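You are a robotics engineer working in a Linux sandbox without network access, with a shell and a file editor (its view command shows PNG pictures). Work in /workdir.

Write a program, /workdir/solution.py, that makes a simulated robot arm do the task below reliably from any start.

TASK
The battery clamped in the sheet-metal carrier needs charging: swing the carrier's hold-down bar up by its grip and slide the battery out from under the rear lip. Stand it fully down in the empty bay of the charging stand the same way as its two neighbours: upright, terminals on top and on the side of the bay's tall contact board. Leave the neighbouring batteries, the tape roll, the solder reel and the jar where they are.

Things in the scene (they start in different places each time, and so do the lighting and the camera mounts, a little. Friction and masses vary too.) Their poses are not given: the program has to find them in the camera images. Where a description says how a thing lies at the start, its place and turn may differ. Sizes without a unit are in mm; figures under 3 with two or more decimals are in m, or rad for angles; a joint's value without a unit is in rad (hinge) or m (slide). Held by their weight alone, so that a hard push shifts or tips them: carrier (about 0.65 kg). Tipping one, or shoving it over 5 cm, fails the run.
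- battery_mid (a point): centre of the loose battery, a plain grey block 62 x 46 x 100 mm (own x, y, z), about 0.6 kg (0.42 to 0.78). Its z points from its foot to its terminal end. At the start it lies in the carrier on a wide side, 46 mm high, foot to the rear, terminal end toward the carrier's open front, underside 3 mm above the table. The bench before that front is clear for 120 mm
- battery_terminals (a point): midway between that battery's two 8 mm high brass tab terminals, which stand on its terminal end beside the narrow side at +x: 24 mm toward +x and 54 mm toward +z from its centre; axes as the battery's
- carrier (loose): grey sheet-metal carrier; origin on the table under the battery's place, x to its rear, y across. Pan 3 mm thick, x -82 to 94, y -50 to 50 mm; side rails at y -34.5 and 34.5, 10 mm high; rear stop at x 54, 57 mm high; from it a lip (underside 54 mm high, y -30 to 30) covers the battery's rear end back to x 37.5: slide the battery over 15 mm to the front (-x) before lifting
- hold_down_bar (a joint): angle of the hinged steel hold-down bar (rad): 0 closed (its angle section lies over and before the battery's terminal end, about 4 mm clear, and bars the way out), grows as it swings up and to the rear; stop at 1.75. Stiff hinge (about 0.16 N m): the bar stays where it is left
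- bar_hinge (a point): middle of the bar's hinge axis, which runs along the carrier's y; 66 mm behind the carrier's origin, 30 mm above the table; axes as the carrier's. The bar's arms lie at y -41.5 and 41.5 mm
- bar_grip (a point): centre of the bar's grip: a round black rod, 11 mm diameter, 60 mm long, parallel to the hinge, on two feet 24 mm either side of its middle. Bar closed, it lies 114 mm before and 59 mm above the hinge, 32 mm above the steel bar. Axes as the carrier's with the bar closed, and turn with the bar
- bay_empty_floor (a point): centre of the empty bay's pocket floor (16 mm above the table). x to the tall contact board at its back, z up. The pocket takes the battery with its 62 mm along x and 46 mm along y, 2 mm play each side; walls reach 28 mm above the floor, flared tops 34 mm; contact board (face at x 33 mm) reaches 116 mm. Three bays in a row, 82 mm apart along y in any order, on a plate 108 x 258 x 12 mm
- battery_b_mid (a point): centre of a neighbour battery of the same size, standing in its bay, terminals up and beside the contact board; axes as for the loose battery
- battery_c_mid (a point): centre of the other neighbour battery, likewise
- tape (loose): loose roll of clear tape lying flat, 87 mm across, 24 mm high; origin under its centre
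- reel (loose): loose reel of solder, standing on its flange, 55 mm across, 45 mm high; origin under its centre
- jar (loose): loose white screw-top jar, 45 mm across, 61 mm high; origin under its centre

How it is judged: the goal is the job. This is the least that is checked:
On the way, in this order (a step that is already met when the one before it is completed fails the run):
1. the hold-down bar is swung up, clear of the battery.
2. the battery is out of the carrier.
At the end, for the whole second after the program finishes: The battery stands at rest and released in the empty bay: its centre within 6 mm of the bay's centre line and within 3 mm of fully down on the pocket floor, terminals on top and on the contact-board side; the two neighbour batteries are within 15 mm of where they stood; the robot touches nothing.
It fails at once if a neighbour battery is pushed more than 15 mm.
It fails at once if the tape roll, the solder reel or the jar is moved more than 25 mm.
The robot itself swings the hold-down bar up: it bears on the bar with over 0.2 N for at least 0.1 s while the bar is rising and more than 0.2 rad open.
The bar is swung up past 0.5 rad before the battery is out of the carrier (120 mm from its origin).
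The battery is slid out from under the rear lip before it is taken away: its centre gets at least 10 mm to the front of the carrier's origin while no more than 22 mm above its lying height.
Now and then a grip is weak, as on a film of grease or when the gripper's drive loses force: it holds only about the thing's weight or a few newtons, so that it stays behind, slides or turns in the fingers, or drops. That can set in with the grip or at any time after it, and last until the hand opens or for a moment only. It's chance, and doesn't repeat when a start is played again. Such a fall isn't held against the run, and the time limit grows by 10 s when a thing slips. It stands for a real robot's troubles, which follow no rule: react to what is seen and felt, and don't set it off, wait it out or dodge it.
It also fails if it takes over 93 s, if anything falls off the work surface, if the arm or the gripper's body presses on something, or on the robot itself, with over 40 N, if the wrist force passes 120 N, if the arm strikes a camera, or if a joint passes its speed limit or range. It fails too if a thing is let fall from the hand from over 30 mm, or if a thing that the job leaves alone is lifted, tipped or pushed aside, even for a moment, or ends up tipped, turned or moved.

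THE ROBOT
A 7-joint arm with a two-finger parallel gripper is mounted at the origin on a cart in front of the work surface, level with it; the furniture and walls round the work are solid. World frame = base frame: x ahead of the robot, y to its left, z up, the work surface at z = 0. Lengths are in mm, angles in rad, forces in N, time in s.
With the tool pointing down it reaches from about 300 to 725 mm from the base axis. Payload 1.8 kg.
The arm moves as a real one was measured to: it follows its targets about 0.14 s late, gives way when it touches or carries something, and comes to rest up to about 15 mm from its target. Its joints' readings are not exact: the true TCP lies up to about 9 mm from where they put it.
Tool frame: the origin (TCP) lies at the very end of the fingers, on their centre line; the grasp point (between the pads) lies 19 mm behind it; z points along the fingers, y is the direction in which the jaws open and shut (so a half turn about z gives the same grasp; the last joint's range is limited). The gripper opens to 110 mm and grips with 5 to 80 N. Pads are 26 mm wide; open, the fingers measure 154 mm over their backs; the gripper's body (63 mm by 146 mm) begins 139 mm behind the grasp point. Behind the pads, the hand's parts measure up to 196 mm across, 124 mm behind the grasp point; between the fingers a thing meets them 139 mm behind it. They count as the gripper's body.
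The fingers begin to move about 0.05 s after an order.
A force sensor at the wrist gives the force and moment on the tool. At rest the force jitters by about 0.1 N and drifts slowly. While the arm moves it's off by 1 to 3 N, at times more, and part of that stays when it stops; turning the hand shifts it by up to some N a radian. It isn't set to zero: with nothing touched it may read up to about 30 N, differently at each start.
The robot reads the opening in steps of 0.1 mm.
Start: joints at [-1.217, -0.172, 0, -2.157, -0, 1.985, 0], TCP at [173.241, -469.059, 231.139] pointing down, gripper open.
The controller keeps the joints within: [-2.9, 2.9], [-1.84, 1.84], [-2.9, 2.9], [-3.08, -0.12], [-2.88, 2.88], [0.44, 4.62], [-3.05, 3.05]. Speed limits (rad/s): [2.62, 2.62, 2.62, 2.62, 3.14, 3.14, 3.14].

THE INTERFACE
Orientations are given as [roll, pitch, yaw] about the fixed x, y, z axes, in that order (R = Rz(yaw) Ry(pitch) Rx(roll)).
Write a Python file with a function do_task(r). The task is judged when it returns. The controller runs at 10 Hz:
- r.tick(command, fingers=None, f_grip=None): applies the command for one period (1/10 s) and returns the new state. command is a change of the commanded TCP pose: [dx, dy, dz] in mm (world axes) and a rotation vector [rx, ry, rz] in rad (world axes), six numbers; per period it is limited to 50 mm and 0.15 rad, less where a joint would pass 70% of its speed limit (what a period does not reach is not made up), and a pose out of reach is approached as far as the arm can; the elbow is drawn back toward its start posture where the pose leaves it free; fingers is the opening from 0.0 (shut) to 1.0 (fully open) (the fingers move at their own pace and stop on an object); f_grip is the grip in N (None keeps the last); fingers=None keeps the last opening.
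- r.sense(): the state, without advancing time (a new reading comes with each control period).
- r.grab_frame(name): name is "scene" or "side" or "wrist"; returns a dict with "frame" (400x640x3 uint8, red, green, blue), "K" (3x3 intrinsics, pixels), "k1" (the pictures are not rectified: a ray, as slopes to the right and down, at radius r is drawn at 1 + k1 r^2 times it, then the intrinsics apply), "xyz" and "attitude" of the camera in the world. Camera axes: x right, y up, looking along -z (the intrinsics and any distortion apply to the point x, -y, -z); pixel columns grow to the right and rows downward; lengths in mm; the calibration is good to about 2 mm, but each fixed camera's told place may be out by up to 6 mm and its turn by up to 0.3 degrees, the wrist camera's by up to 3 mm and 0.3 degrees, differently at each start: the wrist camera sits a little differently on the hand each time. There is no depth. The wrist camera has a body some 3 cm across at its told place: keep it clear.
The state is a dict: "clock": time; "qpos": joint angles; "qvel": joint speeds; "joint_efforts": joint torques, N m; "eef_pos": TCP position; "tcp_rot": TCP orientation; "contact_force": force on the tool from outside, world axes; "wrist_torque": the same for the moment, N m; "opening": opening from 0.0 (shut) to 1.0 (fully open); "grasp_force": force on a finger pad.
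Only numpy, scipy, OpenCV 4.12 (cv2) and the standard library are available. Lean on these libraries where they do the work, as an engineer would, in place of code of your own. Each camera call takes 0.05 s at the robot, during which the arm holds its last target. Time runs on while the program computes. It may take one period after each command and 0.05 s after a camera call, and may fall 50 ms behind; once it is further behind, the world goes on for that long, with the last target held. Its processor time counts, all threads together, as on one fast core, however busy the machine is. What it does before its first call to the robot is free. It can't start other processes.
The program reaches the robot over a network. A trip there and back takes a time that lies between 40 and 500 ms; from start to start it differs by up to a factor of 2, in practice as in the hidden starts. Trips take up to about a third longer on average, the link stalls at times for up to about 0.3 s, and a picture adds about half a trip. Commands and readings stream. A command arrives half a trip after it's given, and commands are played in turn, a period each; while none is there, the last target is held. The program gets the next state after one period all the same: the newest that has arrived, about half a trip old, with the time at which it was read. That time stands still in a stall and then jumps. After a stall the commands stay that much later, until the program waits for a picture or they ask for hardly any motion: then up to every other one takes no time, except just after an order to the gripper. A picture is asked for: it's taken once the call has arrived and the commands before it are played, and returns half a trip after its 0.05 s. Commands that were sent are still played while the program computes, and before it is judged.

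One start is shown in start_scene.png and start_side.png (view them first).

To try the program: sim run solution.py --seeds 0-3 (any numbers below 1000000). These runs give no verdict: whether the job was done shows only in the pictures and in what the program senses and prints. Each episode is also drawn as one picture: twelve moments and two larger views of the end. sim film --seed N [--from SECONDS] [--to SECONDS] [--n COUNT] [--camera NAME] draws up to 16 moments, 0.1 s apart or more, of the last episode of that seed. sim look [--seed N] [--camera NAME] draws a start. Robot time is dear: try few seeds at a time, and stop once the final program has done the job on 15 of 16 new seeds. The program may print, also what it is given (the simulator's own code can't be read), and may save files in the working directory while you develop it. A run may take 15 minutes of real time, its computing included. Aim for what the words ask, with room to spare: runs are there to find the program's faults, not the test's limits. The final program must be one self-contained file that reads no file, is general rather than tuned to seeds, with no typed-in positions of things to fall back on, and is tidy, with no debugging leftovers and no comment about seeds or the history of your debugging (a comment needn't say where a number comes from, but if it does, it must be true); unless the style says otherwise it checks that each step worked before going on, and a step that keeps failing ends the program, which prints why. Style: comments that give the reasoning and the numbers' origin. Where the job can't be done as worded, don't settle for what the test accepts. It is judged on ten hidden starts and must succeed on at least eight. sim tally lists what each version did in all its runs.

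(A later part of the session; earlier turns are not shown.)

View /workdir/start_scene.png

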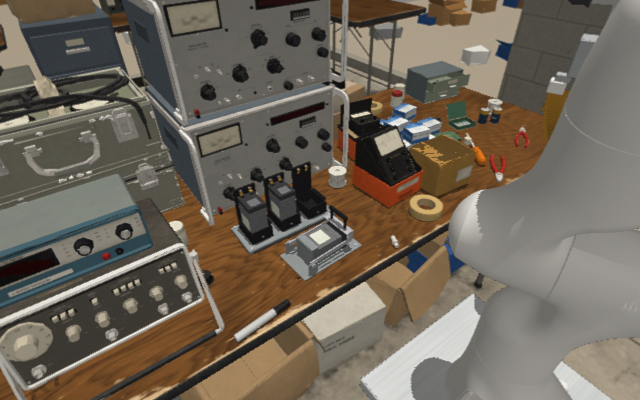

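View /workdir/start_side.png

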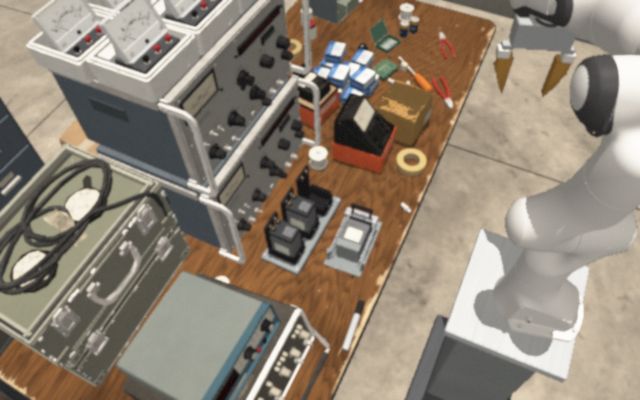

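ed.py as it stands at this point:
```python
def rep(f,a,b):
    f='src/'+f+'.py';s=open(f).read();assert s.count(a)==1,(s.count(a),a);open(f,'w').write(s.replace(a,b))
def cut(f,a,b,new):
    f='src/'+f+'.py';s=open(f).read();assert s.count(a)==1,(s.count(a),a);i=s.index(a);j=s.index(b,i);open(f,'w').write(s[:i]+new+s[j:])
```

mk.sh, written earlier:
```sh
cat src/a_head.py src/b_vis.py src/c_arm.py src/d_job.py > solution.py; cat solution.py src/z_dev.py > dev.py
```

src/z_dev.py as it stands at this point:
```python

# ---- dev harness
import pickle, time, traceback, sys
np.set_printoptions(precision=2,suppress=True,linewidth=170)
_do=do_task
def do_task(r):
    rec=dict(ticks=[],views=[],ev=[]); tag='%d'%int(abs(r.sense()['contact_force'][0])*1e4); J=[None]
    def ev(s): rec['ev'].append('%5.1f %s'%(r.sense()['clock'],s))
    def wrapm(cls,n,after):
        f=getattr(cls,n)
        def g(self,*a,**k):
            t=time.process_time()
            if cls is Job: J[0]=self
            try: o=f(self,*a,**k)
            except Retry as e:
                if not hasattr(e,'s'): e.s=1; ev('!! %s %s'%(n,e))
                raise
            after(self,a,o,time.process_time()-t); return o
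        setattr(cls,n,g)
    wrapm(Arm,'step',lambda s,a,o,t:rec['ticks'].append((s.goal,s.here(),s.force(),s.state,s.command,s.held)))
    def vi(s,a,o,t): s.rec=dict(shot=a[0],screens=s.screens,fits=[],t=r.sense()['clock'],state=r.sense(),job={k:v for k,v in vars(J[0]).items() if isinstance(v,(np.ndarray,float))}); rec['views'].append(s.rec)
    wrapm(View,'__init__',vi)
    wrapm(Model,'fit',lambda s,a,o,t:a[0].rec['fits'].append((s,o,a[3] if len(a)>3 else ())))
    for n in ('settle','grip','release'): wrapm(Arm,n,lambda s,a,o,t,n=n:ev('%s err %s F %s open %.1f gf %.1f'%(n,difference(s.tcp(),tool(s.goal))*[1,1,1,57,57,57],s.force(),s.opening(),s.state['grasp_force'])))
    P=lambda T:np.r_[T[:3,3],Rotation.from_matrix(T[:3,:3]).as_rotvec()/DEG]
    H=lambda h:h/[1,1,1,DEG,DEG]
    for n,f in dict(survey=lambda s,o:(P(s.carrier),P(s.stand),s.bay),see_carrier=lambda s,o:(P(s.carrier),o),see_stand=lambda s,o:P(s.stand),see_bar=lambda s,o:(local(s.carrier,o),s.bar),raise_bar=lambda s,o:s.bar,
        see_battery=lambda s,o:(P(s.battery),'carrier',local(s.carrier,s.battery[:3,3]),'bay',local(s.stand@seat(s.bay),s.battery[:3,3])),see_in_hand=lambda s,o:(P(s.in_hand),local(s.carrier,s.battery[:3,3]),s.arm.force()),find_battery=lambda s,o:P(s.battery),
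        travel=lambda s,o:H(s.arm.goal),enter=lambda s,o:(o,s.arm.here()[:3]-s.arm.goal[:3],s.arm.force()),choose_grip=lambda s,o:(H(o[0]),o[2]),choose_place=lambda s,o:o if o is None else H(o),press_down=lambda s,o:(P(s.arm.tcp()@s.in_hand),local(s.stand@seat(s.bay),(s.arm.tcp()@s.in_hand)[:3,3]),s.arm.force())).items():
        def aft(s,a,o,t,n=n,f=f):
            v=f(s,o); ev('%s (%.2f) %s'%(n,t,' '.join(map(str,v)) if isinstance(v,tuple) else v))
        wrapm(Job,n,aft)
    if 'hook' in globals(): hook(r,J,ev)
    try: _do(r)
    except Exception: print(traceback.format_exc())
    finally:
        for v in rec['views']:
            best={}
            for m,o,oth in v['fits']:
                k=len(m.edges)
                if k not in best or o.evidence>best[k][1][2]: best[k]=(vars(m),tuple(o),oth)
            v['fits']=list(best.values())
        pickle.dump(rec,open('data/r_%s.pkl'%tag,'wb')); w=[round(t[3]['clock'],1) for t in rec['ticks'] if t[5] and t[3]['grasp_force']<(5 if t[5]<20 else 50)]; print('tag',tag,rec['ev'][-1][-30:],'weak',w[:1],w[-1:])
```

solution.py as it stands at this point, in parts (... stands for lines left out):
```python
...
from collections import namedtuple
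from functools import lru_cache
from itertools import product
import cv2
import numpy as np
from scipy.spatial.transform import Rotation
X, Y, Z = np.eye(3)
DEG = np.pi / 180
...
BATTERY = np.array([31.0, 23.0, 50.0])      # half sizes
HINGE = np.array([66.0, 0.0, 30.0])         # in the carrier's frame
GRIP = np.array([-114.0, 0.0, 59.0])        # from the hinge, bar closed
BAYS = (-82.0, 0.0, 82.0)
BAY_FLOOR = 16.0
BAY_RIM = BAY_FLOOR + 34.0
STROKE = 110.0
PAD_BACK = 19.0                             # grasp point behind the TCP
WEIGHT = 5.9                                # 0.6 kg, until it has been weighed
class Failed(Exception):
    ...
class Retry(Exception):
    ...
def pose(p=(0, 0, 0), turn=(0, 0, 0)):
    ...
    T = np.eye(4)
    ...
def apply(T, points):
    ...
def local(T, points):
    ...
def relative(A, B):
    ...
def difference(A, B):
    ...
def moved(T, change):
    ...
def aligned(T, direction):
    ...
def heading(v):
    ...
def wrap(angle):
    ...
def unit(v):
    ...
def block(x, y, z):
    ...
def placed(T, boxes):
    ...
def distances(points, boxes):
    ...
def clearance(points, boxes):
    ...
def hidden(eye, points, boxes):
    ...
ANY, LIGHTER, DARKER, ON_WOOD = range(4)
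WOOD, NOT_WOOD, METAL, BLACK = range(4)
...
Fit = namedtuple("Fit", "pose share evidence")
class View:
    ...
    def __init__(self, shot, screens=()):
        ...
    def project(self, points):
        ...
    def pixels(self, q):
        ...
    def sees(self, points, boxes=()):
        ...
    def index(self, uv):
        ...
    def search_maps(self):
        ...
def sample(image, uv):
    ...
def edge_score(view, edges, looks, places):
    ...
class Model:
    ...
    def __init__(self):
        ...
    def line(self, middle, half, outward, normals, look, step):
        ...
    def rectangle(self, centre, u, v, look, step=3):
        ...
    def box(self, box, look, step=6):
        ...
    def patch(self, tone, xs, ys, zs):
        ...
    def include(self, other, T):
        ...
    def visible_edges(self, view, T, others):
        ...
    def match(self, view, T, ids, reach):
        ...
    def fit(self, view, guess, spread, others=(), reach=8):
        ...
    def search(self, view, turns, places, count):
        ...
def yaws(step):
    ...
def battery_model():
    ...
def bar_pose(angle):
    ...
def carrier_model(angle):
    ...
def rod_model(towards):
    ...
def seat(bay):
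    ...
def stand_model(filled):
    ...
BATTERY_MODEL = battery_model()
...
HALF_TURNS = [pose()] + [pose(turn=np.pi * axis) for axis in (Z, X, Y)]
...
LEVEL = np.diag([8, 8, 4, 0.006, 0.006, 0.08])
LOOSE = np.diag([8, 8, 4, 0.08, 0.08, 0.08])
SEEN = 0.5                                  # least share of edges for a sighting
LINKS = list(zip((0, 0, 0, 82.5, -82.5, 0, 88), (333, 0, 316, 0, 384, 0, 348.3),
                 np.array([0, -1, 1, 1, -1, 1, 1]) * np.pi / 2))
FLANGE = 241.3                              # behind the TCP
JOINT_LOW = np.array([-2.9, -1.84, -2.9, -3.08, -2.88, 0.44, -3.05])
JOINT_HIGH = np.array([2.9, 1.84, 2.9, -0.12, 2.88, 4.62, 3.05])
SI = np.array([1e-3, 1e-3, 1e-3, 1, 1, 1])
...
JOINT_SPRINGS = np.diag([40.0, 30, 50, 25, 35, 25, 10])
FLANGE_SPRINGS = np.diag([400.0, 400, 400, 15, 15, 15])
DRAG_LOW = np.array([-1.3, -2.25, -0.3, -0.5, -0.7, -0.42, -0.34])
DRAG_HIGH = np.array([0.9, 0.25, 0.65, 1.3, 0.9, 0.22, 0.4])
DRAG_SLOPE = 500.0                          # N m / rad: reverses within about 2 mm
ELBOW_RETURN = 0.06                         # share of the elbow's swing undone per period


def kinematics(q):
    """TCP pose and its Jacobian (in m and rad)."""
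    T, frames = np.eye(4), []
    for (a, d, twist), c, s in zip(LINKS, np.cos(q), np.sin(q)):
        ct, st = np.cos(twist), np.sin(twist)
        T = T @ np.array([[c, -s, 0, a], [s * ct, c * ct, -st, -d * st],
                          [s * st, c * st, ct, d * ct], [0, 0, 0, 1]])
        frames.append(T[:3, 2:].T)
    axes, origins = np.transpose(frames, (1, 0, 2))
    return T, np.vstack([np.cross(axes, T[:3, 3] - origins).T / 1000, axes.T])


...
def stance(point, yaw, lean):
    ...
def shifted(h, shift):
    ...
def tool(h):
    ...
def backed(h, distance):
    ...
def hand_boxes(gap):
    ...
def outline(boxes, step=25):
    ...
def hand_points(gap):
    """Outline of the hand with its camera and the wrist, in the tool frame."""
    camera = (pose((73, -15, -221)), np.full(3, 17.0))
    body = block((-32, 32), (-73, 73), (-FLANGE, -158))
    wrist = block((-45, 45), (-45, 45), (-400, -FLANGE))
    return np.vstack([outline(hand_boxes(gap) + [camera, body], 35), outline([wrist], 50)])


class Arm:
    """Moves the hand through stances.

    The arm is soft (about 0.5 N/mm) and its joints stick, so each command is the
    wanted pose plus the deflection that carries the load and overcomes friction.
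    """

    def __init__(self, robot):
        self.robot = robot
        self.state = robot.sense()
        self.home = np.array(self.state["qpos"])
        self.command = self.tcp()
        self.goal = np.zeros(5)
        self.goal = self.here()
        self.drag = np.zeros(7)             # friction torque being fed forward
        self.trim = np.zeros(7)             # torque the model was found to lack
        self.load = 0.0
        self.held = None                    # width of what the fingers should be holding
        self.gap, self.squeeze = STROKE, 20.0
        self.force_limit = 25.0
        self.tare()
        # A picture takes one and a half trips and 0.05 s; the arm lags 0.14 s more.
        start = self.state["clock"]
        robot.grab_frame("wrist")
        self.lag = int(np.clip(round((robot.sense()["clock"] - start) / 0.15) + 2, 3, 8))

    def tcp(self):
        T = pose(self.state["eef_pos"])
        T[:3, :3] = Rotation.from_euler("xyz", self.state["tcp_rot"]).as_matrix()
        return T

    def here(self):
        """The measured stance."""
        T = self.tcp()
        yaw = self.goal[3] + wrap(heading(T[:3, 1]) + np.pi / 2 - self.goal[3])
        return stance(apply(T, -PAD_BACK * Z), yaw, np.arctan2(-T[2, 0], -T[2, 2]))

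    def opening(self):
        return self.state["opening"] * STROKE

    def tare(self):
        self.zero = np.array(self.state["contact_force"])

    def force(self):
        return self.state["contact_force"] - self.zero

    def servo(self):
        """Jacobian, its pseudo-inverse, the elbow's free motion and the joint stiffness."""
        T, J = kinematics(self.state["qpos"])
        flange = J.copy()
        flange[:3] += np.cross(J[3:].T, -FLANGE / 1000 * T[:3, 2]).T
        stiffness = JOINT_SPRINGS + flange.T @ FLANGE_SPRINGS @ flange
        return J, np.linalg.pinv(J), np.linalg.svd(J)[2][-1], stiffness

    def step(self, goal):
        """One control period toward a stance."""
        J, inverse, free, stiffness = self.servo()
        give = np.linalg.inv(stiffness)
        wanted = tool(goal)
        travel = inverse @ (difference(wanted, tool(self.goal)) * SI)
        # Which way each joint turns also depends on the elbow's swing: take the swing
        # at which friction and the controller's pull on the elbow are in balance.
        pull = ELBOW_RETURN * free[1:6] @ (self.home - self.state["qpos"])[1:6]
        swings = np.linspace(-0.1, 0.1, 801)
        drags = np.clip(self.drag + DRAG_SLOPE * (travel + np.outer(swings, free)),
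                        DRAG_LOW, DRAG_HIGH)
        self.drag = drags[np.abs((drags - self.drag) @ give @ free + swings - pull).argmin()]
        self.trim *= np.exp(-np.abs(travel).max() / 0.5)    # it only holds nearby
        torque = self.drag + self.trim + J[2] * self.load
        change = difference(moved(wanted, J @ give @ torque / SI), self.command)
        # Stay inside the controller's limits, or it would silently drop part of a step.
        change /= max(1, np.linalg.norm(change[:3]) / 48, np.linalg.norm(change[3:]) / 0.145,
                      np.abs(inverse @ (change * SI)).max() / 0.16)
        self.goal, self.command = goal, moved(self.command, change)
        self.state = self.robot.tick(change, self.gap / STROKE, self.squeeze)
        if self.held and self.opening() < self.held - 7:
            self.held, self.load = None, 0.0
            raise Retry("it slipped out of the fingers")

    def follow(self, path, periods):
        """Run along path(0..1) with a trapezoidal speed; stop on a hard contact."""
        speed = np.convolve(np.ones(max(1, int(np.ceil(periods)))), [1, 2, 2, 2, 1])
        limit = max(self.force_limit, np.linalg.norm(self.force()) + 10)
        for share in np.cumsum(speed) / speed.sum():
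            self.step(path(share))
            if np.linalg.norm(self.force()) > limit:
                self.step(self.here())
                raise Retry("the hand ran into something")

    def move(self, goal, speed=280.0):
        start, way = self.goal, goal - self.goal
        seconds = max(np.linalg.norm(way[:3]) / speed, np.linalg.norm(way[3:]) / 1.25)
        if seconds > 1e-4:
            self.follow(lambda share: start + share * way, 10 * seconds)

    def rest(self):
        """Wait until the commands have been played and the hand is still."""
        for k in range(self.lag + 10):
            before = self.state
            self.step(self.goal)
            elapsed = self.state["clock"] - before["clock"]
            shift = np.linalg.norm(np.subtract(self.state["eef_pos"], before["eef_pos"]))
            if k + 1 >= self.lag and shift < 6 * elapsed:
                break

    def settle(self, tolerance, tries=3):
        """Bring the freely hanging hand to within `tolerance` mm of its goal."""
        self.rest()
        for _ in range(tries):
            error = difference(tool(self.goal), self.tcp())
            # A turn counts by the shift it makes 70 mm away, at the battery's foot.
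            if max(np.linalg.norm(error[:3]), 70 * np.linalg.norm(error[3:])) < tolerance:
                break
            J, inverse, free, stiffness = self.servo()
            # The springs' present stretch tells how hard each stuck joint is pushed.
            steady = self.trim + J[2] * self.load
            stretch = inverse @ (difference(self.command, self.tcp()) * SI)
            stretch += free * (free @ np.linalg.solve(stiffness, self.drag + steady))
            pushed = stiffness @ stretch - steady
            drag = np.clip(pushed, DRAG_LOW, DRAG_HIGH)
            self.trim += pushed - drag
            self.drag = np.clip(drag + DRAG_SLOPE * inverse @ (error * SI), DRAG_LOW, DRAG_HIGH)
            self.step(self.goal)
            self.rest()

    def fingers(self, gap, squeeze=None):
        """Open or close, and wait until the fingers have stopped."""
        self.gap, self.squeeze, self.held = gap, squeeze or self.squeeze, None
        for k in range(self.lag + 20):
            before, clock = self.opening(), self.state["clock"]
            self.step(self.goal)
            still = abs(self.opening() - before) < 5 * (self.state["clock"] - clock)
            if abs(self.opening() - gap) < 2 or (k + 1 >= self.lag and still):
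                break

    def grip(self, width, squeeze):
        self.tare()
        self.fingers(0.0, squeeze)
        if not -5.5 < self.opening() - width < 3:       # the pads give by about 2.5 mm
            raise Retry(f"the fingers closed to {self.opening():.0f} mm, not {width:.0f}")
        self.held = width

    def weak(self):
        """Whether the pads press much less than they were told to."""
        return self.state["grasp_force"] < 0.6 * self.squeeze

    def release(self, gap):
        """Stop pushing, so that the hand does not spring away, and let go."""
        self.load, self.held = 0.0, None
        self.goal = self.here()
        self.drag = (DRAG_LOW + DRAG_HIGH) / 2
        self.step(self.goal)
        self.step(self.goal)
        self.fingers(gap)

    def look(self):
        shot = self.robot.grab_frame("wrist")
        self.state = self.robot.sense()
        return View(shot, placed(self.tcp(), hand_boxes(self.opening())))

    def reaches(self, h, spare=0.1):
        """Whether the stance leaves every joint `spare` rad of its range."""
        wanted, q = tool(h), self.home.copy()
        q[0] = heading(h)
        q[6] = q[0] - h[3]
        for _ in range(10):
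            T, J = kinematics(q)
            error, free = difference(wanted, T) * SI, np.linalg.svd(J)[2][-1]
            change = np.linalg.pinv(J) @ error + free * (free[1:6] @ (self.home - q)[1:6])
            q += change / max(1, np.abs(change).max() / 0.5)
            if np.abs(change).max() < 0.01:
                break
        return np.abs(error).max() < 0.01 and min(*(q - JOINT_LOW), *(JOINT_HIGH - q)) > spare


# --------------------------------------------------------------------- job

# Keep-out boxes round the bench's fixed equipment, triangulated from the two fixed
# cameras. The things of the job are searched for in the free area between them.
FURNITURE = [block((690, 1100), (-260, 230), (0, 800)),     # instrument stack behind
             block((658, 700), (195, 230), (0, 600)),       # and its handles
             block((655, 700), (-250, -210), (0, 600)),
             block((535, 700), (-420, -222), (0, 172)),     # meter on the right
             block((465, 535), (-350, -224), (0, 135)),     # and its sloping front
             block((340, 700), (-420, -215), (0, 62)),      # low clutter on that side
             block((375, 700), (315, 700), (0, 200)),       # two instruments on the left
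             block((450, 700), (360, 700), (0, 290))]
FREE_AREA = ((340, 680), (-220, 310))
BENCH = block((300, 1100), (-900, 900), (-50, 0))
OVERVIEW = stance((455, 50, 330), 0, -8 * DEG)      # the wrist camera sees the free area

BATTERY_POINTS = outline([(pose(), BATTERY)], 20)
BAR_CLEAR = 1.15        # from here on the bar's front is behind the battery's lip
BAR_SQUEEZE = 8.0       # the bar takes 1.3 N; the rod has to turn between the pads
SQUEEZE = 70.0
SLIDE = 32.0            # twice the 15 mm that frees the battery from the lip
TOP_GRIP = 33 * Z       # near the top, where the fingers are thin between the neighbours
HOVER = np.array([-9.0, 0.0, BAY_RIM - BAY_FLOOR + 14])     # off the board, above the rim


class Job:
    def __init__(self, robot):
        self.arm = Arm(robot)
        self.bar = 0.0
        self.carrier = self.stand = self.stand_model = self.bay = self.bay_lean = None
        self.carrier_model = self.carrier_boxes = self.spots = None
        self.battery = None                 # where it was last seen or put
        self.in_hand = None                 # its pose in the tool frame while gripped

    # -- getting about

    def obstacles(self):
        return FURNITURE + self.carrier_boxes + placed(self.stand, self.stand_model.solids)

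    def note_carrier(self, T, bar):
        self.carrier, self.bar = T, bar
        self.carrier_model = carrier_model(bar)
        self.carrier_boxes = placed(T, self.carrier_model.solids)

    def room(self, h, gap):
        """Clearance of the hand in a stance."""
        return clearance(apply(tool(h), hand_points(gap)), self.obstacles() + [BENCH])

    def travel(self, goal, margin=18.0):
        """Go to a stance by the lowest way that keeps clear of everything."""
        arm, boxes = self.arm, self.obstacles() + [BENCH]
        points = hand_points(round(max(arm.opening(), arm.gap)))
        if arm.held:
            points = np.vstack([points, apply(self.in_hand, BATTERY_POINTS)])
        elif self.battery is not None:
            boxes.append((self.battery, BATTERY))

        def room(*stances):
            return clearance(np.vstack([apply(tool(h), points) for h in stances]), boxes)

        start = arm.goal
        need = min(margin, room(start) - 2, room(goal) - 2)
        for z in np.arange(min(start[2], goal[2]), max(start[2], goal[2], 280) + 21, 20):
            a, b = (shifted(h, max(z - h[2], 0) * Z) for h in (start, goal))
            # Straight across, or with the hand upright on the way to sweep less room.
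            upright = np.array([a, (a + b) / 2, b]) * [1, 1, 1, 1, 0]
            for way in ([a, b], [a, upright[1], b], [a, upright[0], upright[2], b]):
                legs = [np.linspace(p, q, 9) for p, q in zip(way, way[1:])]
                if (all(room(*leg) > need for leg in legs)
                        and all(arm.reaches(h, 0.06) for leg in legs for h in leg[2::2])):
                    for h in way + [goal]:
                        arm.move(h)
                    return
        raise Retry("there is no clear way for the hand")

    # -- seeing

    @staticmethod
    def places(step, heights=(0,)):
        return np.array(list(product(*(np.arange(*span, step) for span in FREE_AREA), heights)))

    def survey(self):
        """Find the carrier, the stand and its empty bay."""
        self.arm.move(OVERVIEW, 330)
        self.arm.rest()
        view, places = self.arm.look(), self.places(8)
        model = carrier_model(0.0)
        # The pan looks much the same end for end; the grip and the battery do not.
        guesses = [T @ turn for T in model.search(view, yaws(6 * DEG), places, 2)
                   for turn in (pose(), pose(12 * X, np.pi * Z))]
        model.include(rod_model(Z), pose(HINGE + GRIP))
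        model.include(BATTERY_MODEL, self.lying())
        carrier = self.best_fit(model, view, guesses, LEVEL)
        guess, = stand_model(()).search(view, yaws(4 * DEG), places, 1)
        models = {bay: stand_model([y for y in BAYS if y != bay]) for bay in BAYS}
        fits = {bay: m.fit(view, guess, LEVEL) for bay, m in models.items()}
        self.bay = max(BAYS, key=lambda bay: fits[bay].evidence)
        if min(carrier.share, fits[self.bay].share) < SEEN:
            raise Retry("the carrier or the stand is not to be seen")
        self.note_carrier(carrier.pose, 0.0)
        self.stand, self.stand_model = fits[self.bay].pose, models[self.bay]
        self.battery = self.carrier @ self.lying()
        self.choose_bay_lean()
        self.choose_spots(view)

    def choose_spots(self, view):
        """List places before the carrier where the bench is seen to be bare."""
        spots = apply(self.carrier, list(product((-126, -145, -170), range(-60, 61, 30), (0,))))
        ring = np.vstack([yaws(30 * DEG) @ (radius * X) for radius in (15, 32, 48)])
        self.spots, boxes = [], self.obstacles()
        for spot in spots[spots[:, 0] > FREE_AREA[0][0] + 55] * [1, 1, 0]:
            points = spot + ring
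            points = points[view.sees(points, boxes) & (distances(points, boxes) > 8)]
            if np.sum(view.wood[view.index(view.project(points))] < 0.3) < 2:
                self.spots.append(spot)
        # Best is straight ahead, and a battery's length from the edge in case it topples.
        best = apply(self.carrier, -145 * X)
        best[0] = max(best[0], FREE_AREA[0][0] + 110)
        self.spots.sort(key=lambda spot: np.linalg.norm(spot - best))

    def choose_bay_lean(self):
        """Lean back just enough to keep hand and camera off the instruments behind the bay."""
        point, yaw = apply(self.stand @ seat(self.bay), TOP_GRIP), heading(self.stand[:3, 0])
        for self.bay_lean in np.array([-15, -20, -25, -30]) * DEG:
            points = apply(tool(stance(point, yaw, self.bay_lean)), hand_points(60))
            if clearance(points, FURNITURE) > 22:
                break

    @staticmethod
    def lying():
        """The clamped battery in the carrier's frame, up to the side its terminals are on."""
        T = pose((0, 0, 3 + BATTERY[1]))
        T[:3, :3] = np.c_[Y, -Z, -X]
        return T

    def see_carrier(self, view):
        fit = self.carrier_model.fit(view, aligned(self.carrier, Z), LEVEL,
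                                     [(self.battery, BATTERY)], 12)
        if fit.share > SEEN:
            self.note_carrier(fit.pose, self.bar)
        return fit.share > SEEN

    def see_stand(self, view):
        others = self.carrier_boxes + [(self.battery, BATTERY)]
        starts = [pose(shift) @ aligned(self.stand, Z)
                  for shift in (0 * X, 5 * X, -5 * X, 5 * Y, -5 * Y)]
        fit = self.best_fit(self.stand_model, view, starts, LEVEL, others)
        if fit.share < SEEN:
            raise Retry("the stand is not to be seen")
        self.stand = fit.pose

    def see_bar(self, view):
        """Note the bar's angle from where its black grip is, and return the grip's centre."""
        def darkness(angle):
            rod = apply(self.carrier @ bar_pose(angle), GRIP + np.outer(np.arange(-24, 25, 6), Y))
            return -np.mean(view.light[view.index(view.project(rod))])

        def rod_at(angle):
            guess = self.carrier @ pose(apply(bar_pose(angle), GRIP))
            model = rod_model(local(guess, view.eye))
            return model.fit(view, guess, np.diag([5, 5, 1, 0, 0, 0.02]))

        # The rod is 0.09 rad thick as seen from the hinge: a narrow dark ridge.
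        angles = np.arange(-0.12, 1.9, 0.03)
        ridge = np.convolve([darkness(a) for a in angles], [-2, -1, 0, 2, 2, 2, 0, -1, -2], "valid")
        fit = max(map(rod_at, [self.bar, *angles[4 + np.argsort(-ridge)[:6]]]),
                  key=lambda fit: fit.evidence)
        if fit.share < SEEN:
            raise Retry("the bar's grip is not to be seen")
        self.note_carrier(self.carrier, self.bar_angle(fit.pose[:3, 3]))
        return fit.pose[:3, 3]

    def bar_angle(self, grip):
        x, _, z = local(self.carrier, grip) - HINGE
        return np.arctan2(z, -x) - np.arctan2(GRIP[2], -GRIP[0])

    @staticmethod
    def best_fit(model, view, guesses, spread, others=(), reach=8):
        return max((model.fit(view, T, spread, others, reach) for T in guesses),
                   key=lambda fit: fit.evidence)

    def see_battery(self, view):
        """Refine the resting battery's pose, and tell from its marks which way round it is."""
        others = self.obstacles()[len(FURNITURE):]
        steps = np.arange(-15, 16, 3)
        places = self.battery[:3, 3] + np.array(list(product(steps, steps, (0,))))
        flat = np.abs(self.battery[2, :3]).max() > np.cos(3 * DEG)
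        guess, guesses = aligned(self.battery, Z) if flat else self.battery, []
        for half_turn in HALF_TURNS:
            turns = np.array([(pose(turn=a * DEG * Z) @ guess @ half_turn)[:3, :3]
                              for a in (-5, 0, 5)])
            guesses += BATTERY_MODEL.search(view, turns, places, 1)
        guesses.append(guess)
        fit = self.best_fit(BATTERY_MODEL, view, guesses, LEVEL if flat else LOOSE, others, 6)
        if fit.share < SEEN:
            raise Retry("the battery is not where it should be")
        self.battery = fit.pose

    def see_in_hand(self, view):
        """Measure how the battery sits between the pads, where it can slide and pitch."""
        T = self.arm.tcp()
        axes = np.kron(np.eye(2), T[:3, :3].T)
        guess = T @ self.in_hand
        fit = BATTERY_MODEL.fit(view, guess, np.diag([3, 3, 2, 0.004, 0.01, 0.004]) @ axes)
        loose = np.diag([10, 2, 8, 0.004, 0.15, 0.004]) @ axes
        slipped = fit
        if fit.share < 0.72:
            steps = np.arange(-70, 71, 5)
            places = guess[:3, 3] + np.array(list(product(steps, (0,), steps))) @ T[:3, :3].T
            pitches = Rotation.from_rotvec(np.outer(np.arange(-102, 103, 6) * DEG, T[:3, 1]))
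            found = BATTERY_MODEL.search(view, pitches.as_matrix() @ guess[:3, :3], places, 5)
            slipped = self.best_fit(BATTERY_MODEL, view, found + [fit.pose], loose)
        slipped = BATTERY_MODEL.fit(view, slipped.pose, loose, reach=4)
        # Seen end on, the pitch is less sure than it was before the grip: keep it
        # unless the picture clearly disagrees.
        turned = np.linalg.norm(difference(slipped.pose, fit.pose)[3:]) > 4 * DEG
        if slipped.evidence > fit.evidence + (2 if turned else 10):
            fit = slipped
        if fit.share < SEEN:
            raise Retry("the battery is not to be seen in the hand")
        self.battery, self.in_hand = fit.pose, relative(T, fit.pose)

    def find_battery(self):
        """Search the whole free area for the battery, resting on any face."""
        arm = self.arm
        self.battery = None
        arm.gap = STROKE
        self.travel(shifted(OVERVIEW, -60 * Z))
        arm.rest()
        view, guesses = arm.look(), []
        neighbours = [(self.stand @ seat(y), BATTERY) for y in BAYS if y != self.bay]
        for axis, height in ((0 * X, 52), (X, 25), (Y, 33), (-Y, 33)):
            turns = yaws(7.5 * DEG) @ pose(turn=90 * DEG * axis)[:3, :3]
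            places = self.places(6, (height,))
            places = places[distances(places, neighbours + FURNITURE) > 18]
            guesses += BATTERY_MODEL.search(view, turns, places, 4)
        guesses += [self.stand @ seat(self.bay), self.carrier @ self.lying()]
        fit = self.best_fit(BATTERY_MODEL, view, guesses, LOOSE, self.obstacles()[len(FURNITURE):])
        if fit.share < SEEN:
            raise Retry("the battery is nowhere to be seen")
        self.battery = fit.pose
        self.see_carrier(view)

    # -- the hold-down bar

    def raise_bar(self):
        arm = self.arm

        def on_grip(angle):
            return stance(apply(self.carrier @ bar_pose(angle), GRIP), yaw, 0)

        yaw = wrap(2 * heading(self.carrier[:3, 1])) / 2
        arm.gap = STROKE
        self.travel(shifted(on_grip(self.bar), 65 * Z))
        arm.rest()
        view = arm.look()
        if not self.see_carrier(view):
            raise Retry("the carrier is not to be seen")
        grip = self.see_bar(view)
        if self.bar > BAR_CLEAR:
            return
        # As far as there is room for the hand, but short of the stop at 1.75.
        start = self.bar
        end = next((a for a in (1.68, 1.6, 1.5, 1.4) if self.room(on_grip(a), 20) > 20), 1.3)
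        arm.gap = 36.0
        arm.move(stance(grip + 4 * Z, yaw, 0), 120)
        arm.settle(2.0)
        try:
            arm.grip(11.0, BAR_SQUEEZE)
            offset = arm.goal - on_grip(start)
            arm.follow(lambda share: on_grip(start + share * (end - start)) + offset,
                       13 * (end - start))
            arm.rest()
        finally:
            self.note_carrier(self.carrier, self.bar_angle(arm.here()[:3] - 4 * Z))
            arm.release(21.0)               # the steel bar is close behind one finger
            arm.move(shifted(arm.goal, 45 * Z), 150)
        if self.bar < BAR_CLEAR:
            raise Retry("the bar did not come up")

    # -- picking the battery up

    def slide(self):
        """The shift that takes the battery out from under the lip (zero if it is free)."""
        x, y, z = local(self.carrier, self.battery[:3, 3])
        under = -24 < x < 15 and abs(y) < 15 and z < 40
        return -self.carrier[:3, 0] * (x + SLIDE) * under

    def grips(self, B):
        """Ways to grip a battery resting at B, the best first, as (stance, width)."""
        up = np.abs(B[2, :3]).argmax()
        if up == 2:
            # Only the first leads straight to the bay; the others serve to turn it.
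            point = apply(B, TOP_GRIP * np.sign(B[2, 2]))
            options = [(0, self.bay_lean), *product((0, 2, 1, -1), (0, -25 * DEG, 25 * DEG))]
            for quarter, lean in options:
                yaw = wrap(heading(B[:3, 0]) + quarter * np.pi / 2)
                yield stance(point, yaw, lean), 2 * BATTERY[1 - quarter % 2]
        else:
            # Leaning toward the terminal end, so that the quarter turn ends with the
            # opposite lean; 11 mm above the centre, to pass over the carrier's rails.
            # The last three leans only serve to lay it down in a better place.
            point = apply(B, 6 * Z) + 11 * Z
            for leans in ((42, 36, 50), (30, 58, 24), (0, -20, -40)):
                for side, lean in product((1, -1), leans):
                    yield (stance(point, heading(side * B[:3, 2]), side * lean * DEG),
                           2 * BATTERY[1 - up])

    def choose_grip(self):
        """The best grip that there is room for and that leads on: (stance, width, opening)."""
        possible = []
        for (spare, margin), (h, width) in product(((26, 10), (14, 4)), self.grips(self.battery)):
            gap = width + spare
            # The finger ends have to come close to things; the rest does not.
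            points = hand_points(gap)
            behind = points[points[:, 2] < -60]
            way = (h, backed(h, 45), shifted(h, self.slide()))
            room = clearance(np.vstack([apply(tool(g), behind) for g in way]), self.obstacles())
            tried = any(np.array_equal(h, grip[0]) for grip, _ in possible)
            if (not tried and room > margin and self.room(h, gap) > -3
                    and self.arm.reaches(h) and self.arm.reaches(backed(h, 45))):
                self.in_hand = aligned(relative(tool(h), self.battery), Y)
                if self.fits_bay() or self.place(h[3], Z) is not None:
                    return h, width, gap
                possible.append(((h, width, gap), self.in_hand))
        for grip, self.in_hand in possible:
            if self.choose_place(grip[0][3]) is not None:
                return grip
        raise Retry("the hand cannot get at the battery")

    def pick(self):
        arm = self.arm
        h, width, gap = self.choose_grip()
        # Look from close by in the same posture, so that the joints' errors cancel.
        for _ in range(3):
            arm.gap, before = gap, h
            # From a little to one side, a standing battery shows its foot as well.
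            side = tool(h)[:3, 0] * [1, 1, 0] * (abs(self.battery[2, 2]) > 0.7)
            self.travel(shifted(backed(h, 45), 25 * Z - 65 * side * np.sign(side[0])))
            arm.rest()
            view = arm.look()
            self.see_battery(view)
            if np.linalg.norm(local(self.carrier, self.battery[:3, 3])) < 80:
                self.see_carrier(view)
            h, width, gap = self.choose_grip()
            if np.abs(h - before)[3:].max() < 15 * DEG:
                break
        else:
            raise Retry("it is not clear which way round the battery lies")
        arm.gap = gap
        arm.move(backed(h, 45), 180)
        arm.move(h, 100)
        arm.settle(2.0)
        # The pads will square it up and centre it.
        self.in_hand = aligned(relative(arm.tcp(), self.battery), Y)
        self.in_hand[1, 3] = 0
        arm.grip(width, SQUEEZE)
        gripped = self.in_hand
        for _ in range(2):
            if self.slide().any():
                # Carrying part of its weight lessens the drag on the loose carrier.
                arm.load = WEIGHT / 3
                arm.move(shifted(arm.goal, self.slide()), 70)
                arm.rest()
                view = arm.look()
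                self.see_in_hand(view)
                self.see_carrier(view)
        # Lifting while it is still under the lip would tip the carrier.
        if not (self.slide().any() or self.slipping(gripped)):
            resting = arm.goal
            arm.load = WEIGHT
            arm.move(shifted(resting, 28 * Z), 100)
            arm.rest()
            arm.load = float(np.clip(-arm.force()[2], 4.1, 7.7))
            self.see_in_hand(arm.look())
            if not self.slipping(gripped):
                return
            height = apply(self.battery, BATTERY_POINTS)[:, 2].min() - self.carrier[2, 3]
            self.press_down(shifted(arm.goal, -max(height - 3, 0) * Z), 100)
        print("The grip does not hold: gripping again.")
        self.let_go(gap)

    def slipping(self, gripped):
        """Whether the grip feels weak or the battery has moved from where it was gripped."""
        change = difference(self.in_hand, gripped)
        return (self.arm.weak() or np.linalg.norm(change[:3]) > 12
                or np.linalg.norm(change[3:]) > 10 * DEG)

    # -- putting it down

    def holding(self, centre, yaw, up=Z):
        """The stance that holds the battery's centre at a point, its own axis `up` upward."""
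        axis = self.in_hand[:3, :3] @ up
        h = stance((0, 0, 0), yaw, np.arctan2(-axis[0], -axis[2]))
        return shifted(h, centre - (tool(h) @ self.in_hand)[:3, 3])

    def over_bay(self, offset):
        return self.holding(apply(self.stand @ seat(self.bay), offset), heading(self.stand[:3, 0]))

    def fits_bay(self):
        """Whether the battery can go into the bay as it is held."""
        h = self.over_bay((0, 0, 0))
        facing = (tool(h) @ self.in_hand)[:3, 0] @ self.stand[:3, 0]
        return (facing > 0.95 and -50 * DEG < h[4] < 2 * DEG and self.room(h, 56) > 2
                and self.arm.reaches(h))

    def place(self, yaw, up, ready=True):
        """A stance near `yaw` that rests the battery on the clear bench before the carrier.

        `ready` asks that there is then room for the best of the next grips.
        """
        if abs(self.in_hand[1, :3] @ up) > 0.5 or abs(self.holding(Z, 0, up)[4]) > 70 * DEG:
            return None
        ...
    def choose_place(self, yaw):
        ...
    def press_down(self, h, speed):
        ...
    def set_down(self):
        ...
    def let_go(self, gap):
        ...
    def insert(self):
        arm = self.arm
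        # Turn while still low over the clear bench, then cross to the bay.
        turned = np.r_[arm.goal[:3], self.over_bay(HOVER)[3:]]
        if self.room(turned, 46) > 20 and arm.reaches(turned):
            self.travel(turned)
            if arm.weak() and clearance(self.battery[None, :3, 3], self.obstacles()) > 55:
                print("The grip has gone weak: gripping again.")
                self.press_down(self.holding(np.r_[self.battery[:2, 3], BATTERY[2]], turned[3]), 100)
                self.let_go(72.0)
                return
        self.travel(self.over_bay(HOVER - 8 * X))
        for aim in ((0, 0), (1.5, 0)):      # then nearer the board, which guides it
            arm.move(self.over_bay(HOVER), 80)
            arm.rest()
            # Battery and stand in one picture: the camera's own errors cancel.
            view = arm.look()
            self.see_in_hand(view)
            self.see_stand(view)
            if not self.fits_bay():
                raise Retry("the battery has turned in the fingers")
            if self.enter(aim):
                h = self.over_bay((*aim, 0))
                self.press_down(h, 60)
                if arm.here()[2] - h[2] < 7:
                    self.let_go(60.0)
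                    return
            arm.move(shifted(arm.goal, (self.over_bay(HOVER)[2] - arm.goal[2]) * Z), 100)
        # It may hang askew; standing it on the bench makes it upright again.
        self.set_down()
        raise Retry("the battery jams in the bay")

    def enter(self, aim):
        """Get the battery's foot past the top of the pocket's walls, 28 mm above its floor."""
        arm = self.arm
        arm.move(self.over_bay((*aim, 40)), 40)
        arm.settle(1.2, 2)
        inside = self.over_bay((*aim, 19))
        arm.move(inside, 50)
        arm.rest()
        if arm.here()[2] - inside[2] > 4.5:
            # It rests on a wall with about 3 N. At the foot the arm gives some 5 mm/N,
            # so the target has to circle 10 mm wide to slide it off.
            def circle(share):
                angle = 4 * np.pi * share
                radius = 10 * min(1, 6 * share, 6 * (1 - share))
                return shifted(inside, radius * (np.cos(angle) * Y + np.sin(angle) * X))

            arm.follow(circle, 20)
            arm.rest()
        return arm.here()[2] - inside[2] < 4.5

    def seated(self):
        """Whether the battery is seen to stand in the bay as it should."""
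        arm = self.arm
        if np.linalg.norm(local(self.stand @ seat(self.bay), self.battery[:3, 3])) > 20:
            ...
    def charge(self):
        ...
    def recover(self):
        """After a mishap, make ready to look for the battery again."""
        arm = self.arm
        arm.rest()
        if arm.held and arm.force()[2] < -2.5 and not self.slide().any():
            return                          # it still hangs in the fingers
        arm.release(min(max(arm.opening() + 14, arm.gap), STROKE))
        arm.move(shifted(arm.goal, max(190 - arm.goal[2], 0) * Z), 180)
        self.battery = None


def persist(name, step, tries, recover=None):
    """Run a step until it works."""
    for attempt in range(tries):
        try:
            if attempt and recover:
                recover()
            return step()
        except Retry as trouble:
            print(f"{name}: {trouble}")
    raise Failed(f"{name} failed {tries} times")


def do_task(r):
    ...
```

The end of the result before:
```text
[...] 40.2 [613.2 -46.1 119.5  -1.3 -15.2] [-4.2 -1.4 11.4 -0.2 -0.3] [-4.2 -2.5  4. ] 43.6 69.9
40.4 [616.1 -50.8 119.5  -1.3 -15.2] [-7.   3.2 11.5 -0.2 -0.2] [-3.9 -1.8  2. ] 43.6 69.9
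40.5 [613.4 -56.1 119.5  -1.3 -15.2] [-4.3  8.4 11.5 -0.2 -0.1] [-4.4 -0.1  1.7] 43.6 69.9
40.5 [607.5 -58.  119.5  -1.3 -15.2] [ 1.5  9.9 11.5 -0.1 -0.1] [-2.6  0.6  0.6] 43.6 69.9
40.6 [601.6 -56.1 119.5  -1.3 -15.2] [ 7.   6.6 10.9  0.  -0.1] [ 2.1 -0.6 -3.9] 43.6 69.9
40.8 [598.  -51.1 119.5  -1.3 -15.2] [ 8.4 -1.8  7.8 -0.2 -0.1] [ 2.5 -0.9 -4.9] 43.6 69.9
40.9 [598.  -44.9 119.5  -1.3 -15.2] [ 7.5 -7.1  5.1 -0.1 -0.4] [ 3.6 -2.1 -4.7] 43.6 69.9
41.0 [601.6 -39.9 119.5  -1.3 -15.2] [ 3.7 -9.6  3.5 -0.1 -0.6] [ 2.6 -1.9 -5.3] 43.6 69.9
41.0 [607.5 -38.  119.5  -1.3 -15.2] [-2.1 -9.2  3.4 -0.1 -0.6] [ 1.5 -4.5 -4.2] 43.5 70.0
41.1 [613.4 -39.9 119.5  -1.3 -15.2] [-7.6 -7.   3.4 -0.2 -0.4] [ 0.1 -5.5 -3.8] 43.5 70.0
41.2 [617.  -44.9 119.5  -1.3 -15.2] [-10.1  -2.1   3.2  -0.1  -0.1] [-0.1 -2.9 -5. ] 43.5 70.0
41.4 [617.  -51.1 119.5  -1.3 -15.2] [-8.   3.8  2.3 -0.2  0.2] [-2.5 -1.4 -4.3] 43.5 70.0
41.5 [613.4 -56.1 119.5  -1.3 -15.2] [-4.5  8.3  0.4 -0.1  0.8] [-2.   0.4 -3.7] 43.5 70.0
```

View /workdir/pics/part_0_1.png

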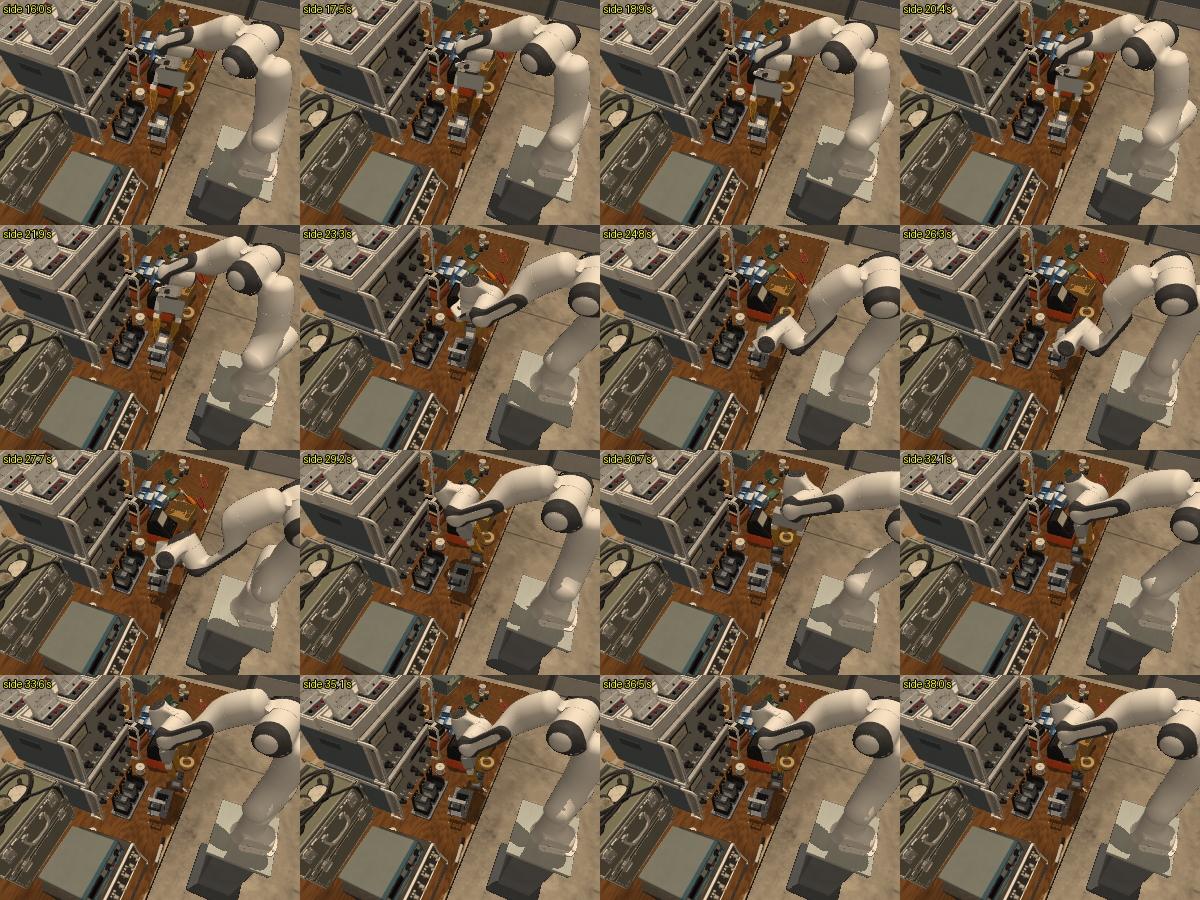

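```bash
cd /workdir; python3 - <<'E'
from ed import *
rep('c_arm','def follow(self, path, periods):','def follow(self, path, periods, until=None):')
rep('c_arm','''                raise Retry("the hand ran into something")
''','''                raise Retry("the hand ran into something")
            if until and until():
                break
''')
rep('c_arm','def move(self, goal, speed=280.0):','def move(self, goal, speed=280.0, until=None):')
rep('c_arm','10 * seconds)','10 * seconds, until)')
rep('c_arm','        self.force_limit = 25.0\n','')
rep('c_arm','self.force_limit','FORCE_LIMIT')
rep('c_arm','\n\n\ndef kinematics','\nFORCE_LIMIT = 25.0                          # well under the 40 N that may not be passed\n\n\ndef kinematics')
rep('d_job','''        if arm.here()[2] - inside[2] > 4.5:
            # It rests on a wall with about 3 N. At''','''
        def entered():
            return arm.here()[2] - inside[2] < 4.5

        if not entered():
            # It rests on a wall with a few newtons. At''')
rep('d_job','''            arm.follow(circle, 20)
            arm.rest()
        return arm.here()[2] - inside[2] < 4.5''','''            arm.follow(circle, 22, entered)
            arm.step(inside)
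        return entered()''')
cut('d_job','        gripped = self.in_hand\n','    # -- putting it down','''        # Lifting while it is still under the lip would tip the carrier.
        if not (self.slide_out() and self.lift()):
            print("The grip does not hold: gripping again.")
            self.let_go(gap)

    def secure(self):
        """Whether the pads press as they should, and well inside the battery's outline."""
        depth = -clearance([-PAD_BACK * Z], [(self.in_hand, BATTERY)])
        return depth > 4 and not self.arm.weak()

    def slide_out(self):
        """Draw the gripped battery from under the lip, if it is there."""
        arm = self.arm
        for _ in range(2):
            if self.slide().any() and self.secure():
                # Carrying part of its weight lessens the drag on the loose carrier.
                arm.load = WEIGHT / 3
                arm.move(shifted(arm.goal, self.slide()), 70, arm.weak)
                arm.rest()
                view = arm.look()
                self.see_in_hand(view)
                self.see_carrier(view)
        return self.secure() and not self.slide().any()

    def lift(self):
        """Lift the battery a little and weigh it; put it back if it is not held well."""
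        arm = self.arm

        def underside():
            return apply(self.battery, BATTERY_POINTS)[:, 2].min()

        support = underside()
        arm.load = WEIGHT
        arm.move(shifted(arm.goal, 28 * Z), 100, arm.weak)
        arm.rest()
        arm.load = float(np.clip(-arm.force()[2], 4.1, 7.7))    # 0.42 to 0.78 kg
        self.see_in_hand(arm.look())
        rise = underside() - support
        if self.secure() and rise > 12:
            return True
        arm.load = 0.0
        arm.move(shifted(arm.here(), -max(rise, 0) * Z), 100)
        arm.rest()
        return False

''')
cut('d_job','    def find_battery','    # -- the hold-down bar','''    def search_battery(self, view, around, radius):
        """The best sighting of the battery, resting on any face, within a circle."""
        neighbours = [(self.stand @ seat(y), BATTERY) for y in BAYS if y != self.bay]
        guesses = [self.carrier @ self.lying()]
        guesses += [pose(z * Z) @ self.stand @ seat(self.bay) for z in (0, 28)]
        for axis, height in ((0 * X, 52), (X, 25), (Y, 33), (-Y, 33)):
            turns = yaws(7.5 * DEG) @ pose(turn=90 * DEG * axis)[:3, :3]
            places = self.places(6, (height,))
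            places = places[(distances(places, neighbours + FURNITURE) > 12)
                            & (np.linalg.norm(places[:, :2] - around[:2], axis=1) < radius)]
            guesses += BATTERY_MODEL.search(view, turns, places, 4)
        others = self.things()
        fit = self.best_fit(BATTERY_MODEL, view, guesses, LOOSE, others)
        # It may lie aslant on the carrier or the stand: tip the best guess until it fits.
        for _ in range(2):
            if fit.share < 0.8:
                tips = Rotation.from_rotvec(list(product((-0.3, -0.15, 0, 0.15, 0.3), repeat=3)))
                places = fit.pose[:3, 3] + list(product(range(-12, 13, 4), range(-12, 13, 4),
                                                        (-8, 0, 10, 20)))
                guesses = BATTERY_MODEL.search(view, tips.as_matrix() @ fit.pose[:3, :3], places, 4)
                fit = self.best_fit(BATTERY_MODEL, view, guesses + [fit.pose], LOOSE, others)
        return fit

    def find_battery(self):
        """Look for a lost battery: first below the hand, then over all the free area."""
        arm = self.arm
        arm.gap = STROKE
        below = stance((min(arm.goal[0], OVERVIEW[0] + 90), arm.goal[1], 215), arm.goal[3], -8 * DEG)
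        best = None
        for h, radius in ((below, 170), (shifted(OVERVIEW, (20, -120, -60)), 300),
                          (shifted(OVERVIEW, (20, 80, -60)), 300)):
            self.travel(h)
            arm.rest()
            view = arm.look()
            fit = self.search_battery(view, h, radius)
            if best is None or fit.evidence > best.evidence:
                best = fit
            if best.share > 0.68 and best.evidence > 40:
                break
        if best.share < SEEN:
            raise Retry("the battery is nowhere to be seen")
        self.battery = best.pose

''')
rep('d_job','''    def obstacles(self):
        return FURNITURE + self.carrier_boxes + placed(self.stand, self.stand_model.solids)''','''    def things(self):
        return self.carrier_boxes + placed(self.stand, self.stand_model.solids)

    def obstacles(self):
        return FURNITURE + self.things()''')
rep('d_job','        others = self.obstacles()[len(FURNITURE):]\n','')
rep('d_job','''        fit = self.best_fit(BATTERY_MODEL, view, guesses, LEVEL if flat else LOOSE, others, 6)''','''        fit = self.best_fit(BATTERY_MODEL, view, guesses, LEVEL if flat else LOOSE, self.things(), 6)''')
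cut('d_job','''        if arm.held and arm.force()[2]''','def persist','''        if arm.held and not self.slide().any():
            arm.move(shifted(arm.here(), 25 * Z), 100)
            arm.rest()
            self.see_in_hand(arm.look())
        else:
            arm.release(min(max(arm.opening() + 14, arm.gap), STROKE))
            arm.move(shifted(arm.goal, max(170 - arm.goal[2], 0) * Z), 220)
            self.battery = None


''')
rep('d_job','"""After a mishap, make ready to look for the battery again."""','"""After a mishap, back off; keep the battery if it is held, else look for it anew."""')
rep('d_job','''BAR_CLEAR = 1.15        # from here on the bar's front is behind the battery's lip''','''BAR_CLEAR = 1.22        # from here on the bar stands over the lip or behind it''')
rep('d_job','> 20), 1.3)','> 20), 1.35)')
rep('d_job','''            if arm.weak() and clearance(self.battery[None, :3, 3], self.obstacles()) > 55:''','''            if arm.weak() and clearance([self.battery[:3, 3] * [1, 1, 0]], self.obstacles()) > 35:''')
rep('z_dev',"find_battery=lambda","search_battery=lambda s,o:(P(o.pose),o.share,o.evidence),find_battery=lambda")
E
sh mk.sh; cat > inj.py <<'E'

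def hook(r,J,ev):
    """Test only: lets the held thing go DELAY ticks into the named step."""
    st=dict(n=None,done=False); f=getattr(Job,WHERE); step=Arm.step
    def g(self,*a):
        if st['n'] is None: st['n']=0
        return f(self,*a)
    setattr(Job,WHERE,g)
    def s(self,goal):
        if st['n'] is not None and (self.held or st['n']>=DELAY):
            st['n']+=1
            if DELAY<=st['n']<DELAY+4:
                if st['n']==DELAY: ev('INJECT'); st['w']=self.held
                self.gap=st['w']+3
            elif st['n']==DELAY+4: self.gap=0.
        return step(self,goal)
    Arm.step=s
E
cat > ri.sh <<'E'
(cat dev.py inj.py; echo "WHERE,DELAY='$1',$2") > droptest.py; sim run droptest.py --seeds $3 | grep -v -E 'printed|^1 run'
E
sh ri.sh raise_bar 10 14; sh ri.sh set_down 6 15; sh ri.sh set_down 13 16; sh ri.sh insert 38 17
```

```text
seed 14: ran (47.98 s, 1.32 s of it while the program computed)
  peaks (forces smoothed over 0.04 s; joint_speed as a share of its limit): {'wrist_N': 10.59, 'joint_speed': 0.59}
    Done: the battery stands in the bay.
    tag 29659 68.81] bay [ 1.55 -0.24 -0.68] weak [8.6] [8.9]
seed 14 drawn, picture: /workdir/pics/film_24_14.png
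seed 15: ran (59.28 s, 2.63 s of it while the program computed)
  peaks (forces smoothed over 0.04 s; joint_speed as a share of its limit): {'wrist_N': 9.66, 'joint_speed': 0.56}
    moving the battery: it slipped out of the fingers
    Done: the battery stands in the bay.
    tag 10187 66.96] bay [ 1.51 -0.18 -3.75] weak [20.7] [21.1]
seed 15 drawn, picture: /workdir/pics/film_25_15.png
seed 16: stopped at 93.01 s: out of time (93.01 s, 11.49 s of it while the program computed)
  peaks (forces smoothed over 0.04 s; joint_speed as a share of its limit): {'wrist_N': 16.77, 'joint_speed': 0.68}
    moving the battery: it slipped out of the fingers
    moving the battery: it is not clear which way round the battery lies
    moving the battery: it is not clear which way round the battery lies
    moving the battery: the hand ran into something
    tag 26482 5  34.09 152.71   2.13 -14.5 ] weak [21.5] [21.8]
seed 16 drawn, picture: /workdir/pics/film_26_16.png
seed 17: ran (93.28 s, 27.24 s of it while the program computed)
  peaks (forces smoothed over 0.04 s; joint_speed as a share of its limit): {'wrist_N': 9.19, 'joint_speed': 0.57}
    moving the battery: it slipped out of the fingers
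    moving the battery: the hand cannot get at the battery
    moving the battery: the hand cannot get at the battery
    moving the battery: the hand cannot get at the battery
    moving the battery: the hand cannot get at the battery
    moving the battery: the hand cannot get at the battery
    Stopped: moving the battery failed 6 times.
    tag 59841 hand cannot get at the battery weak [36.4] [36.7]
seed 17 drawn, picture: /workdir/pics/film_27_17.png
```

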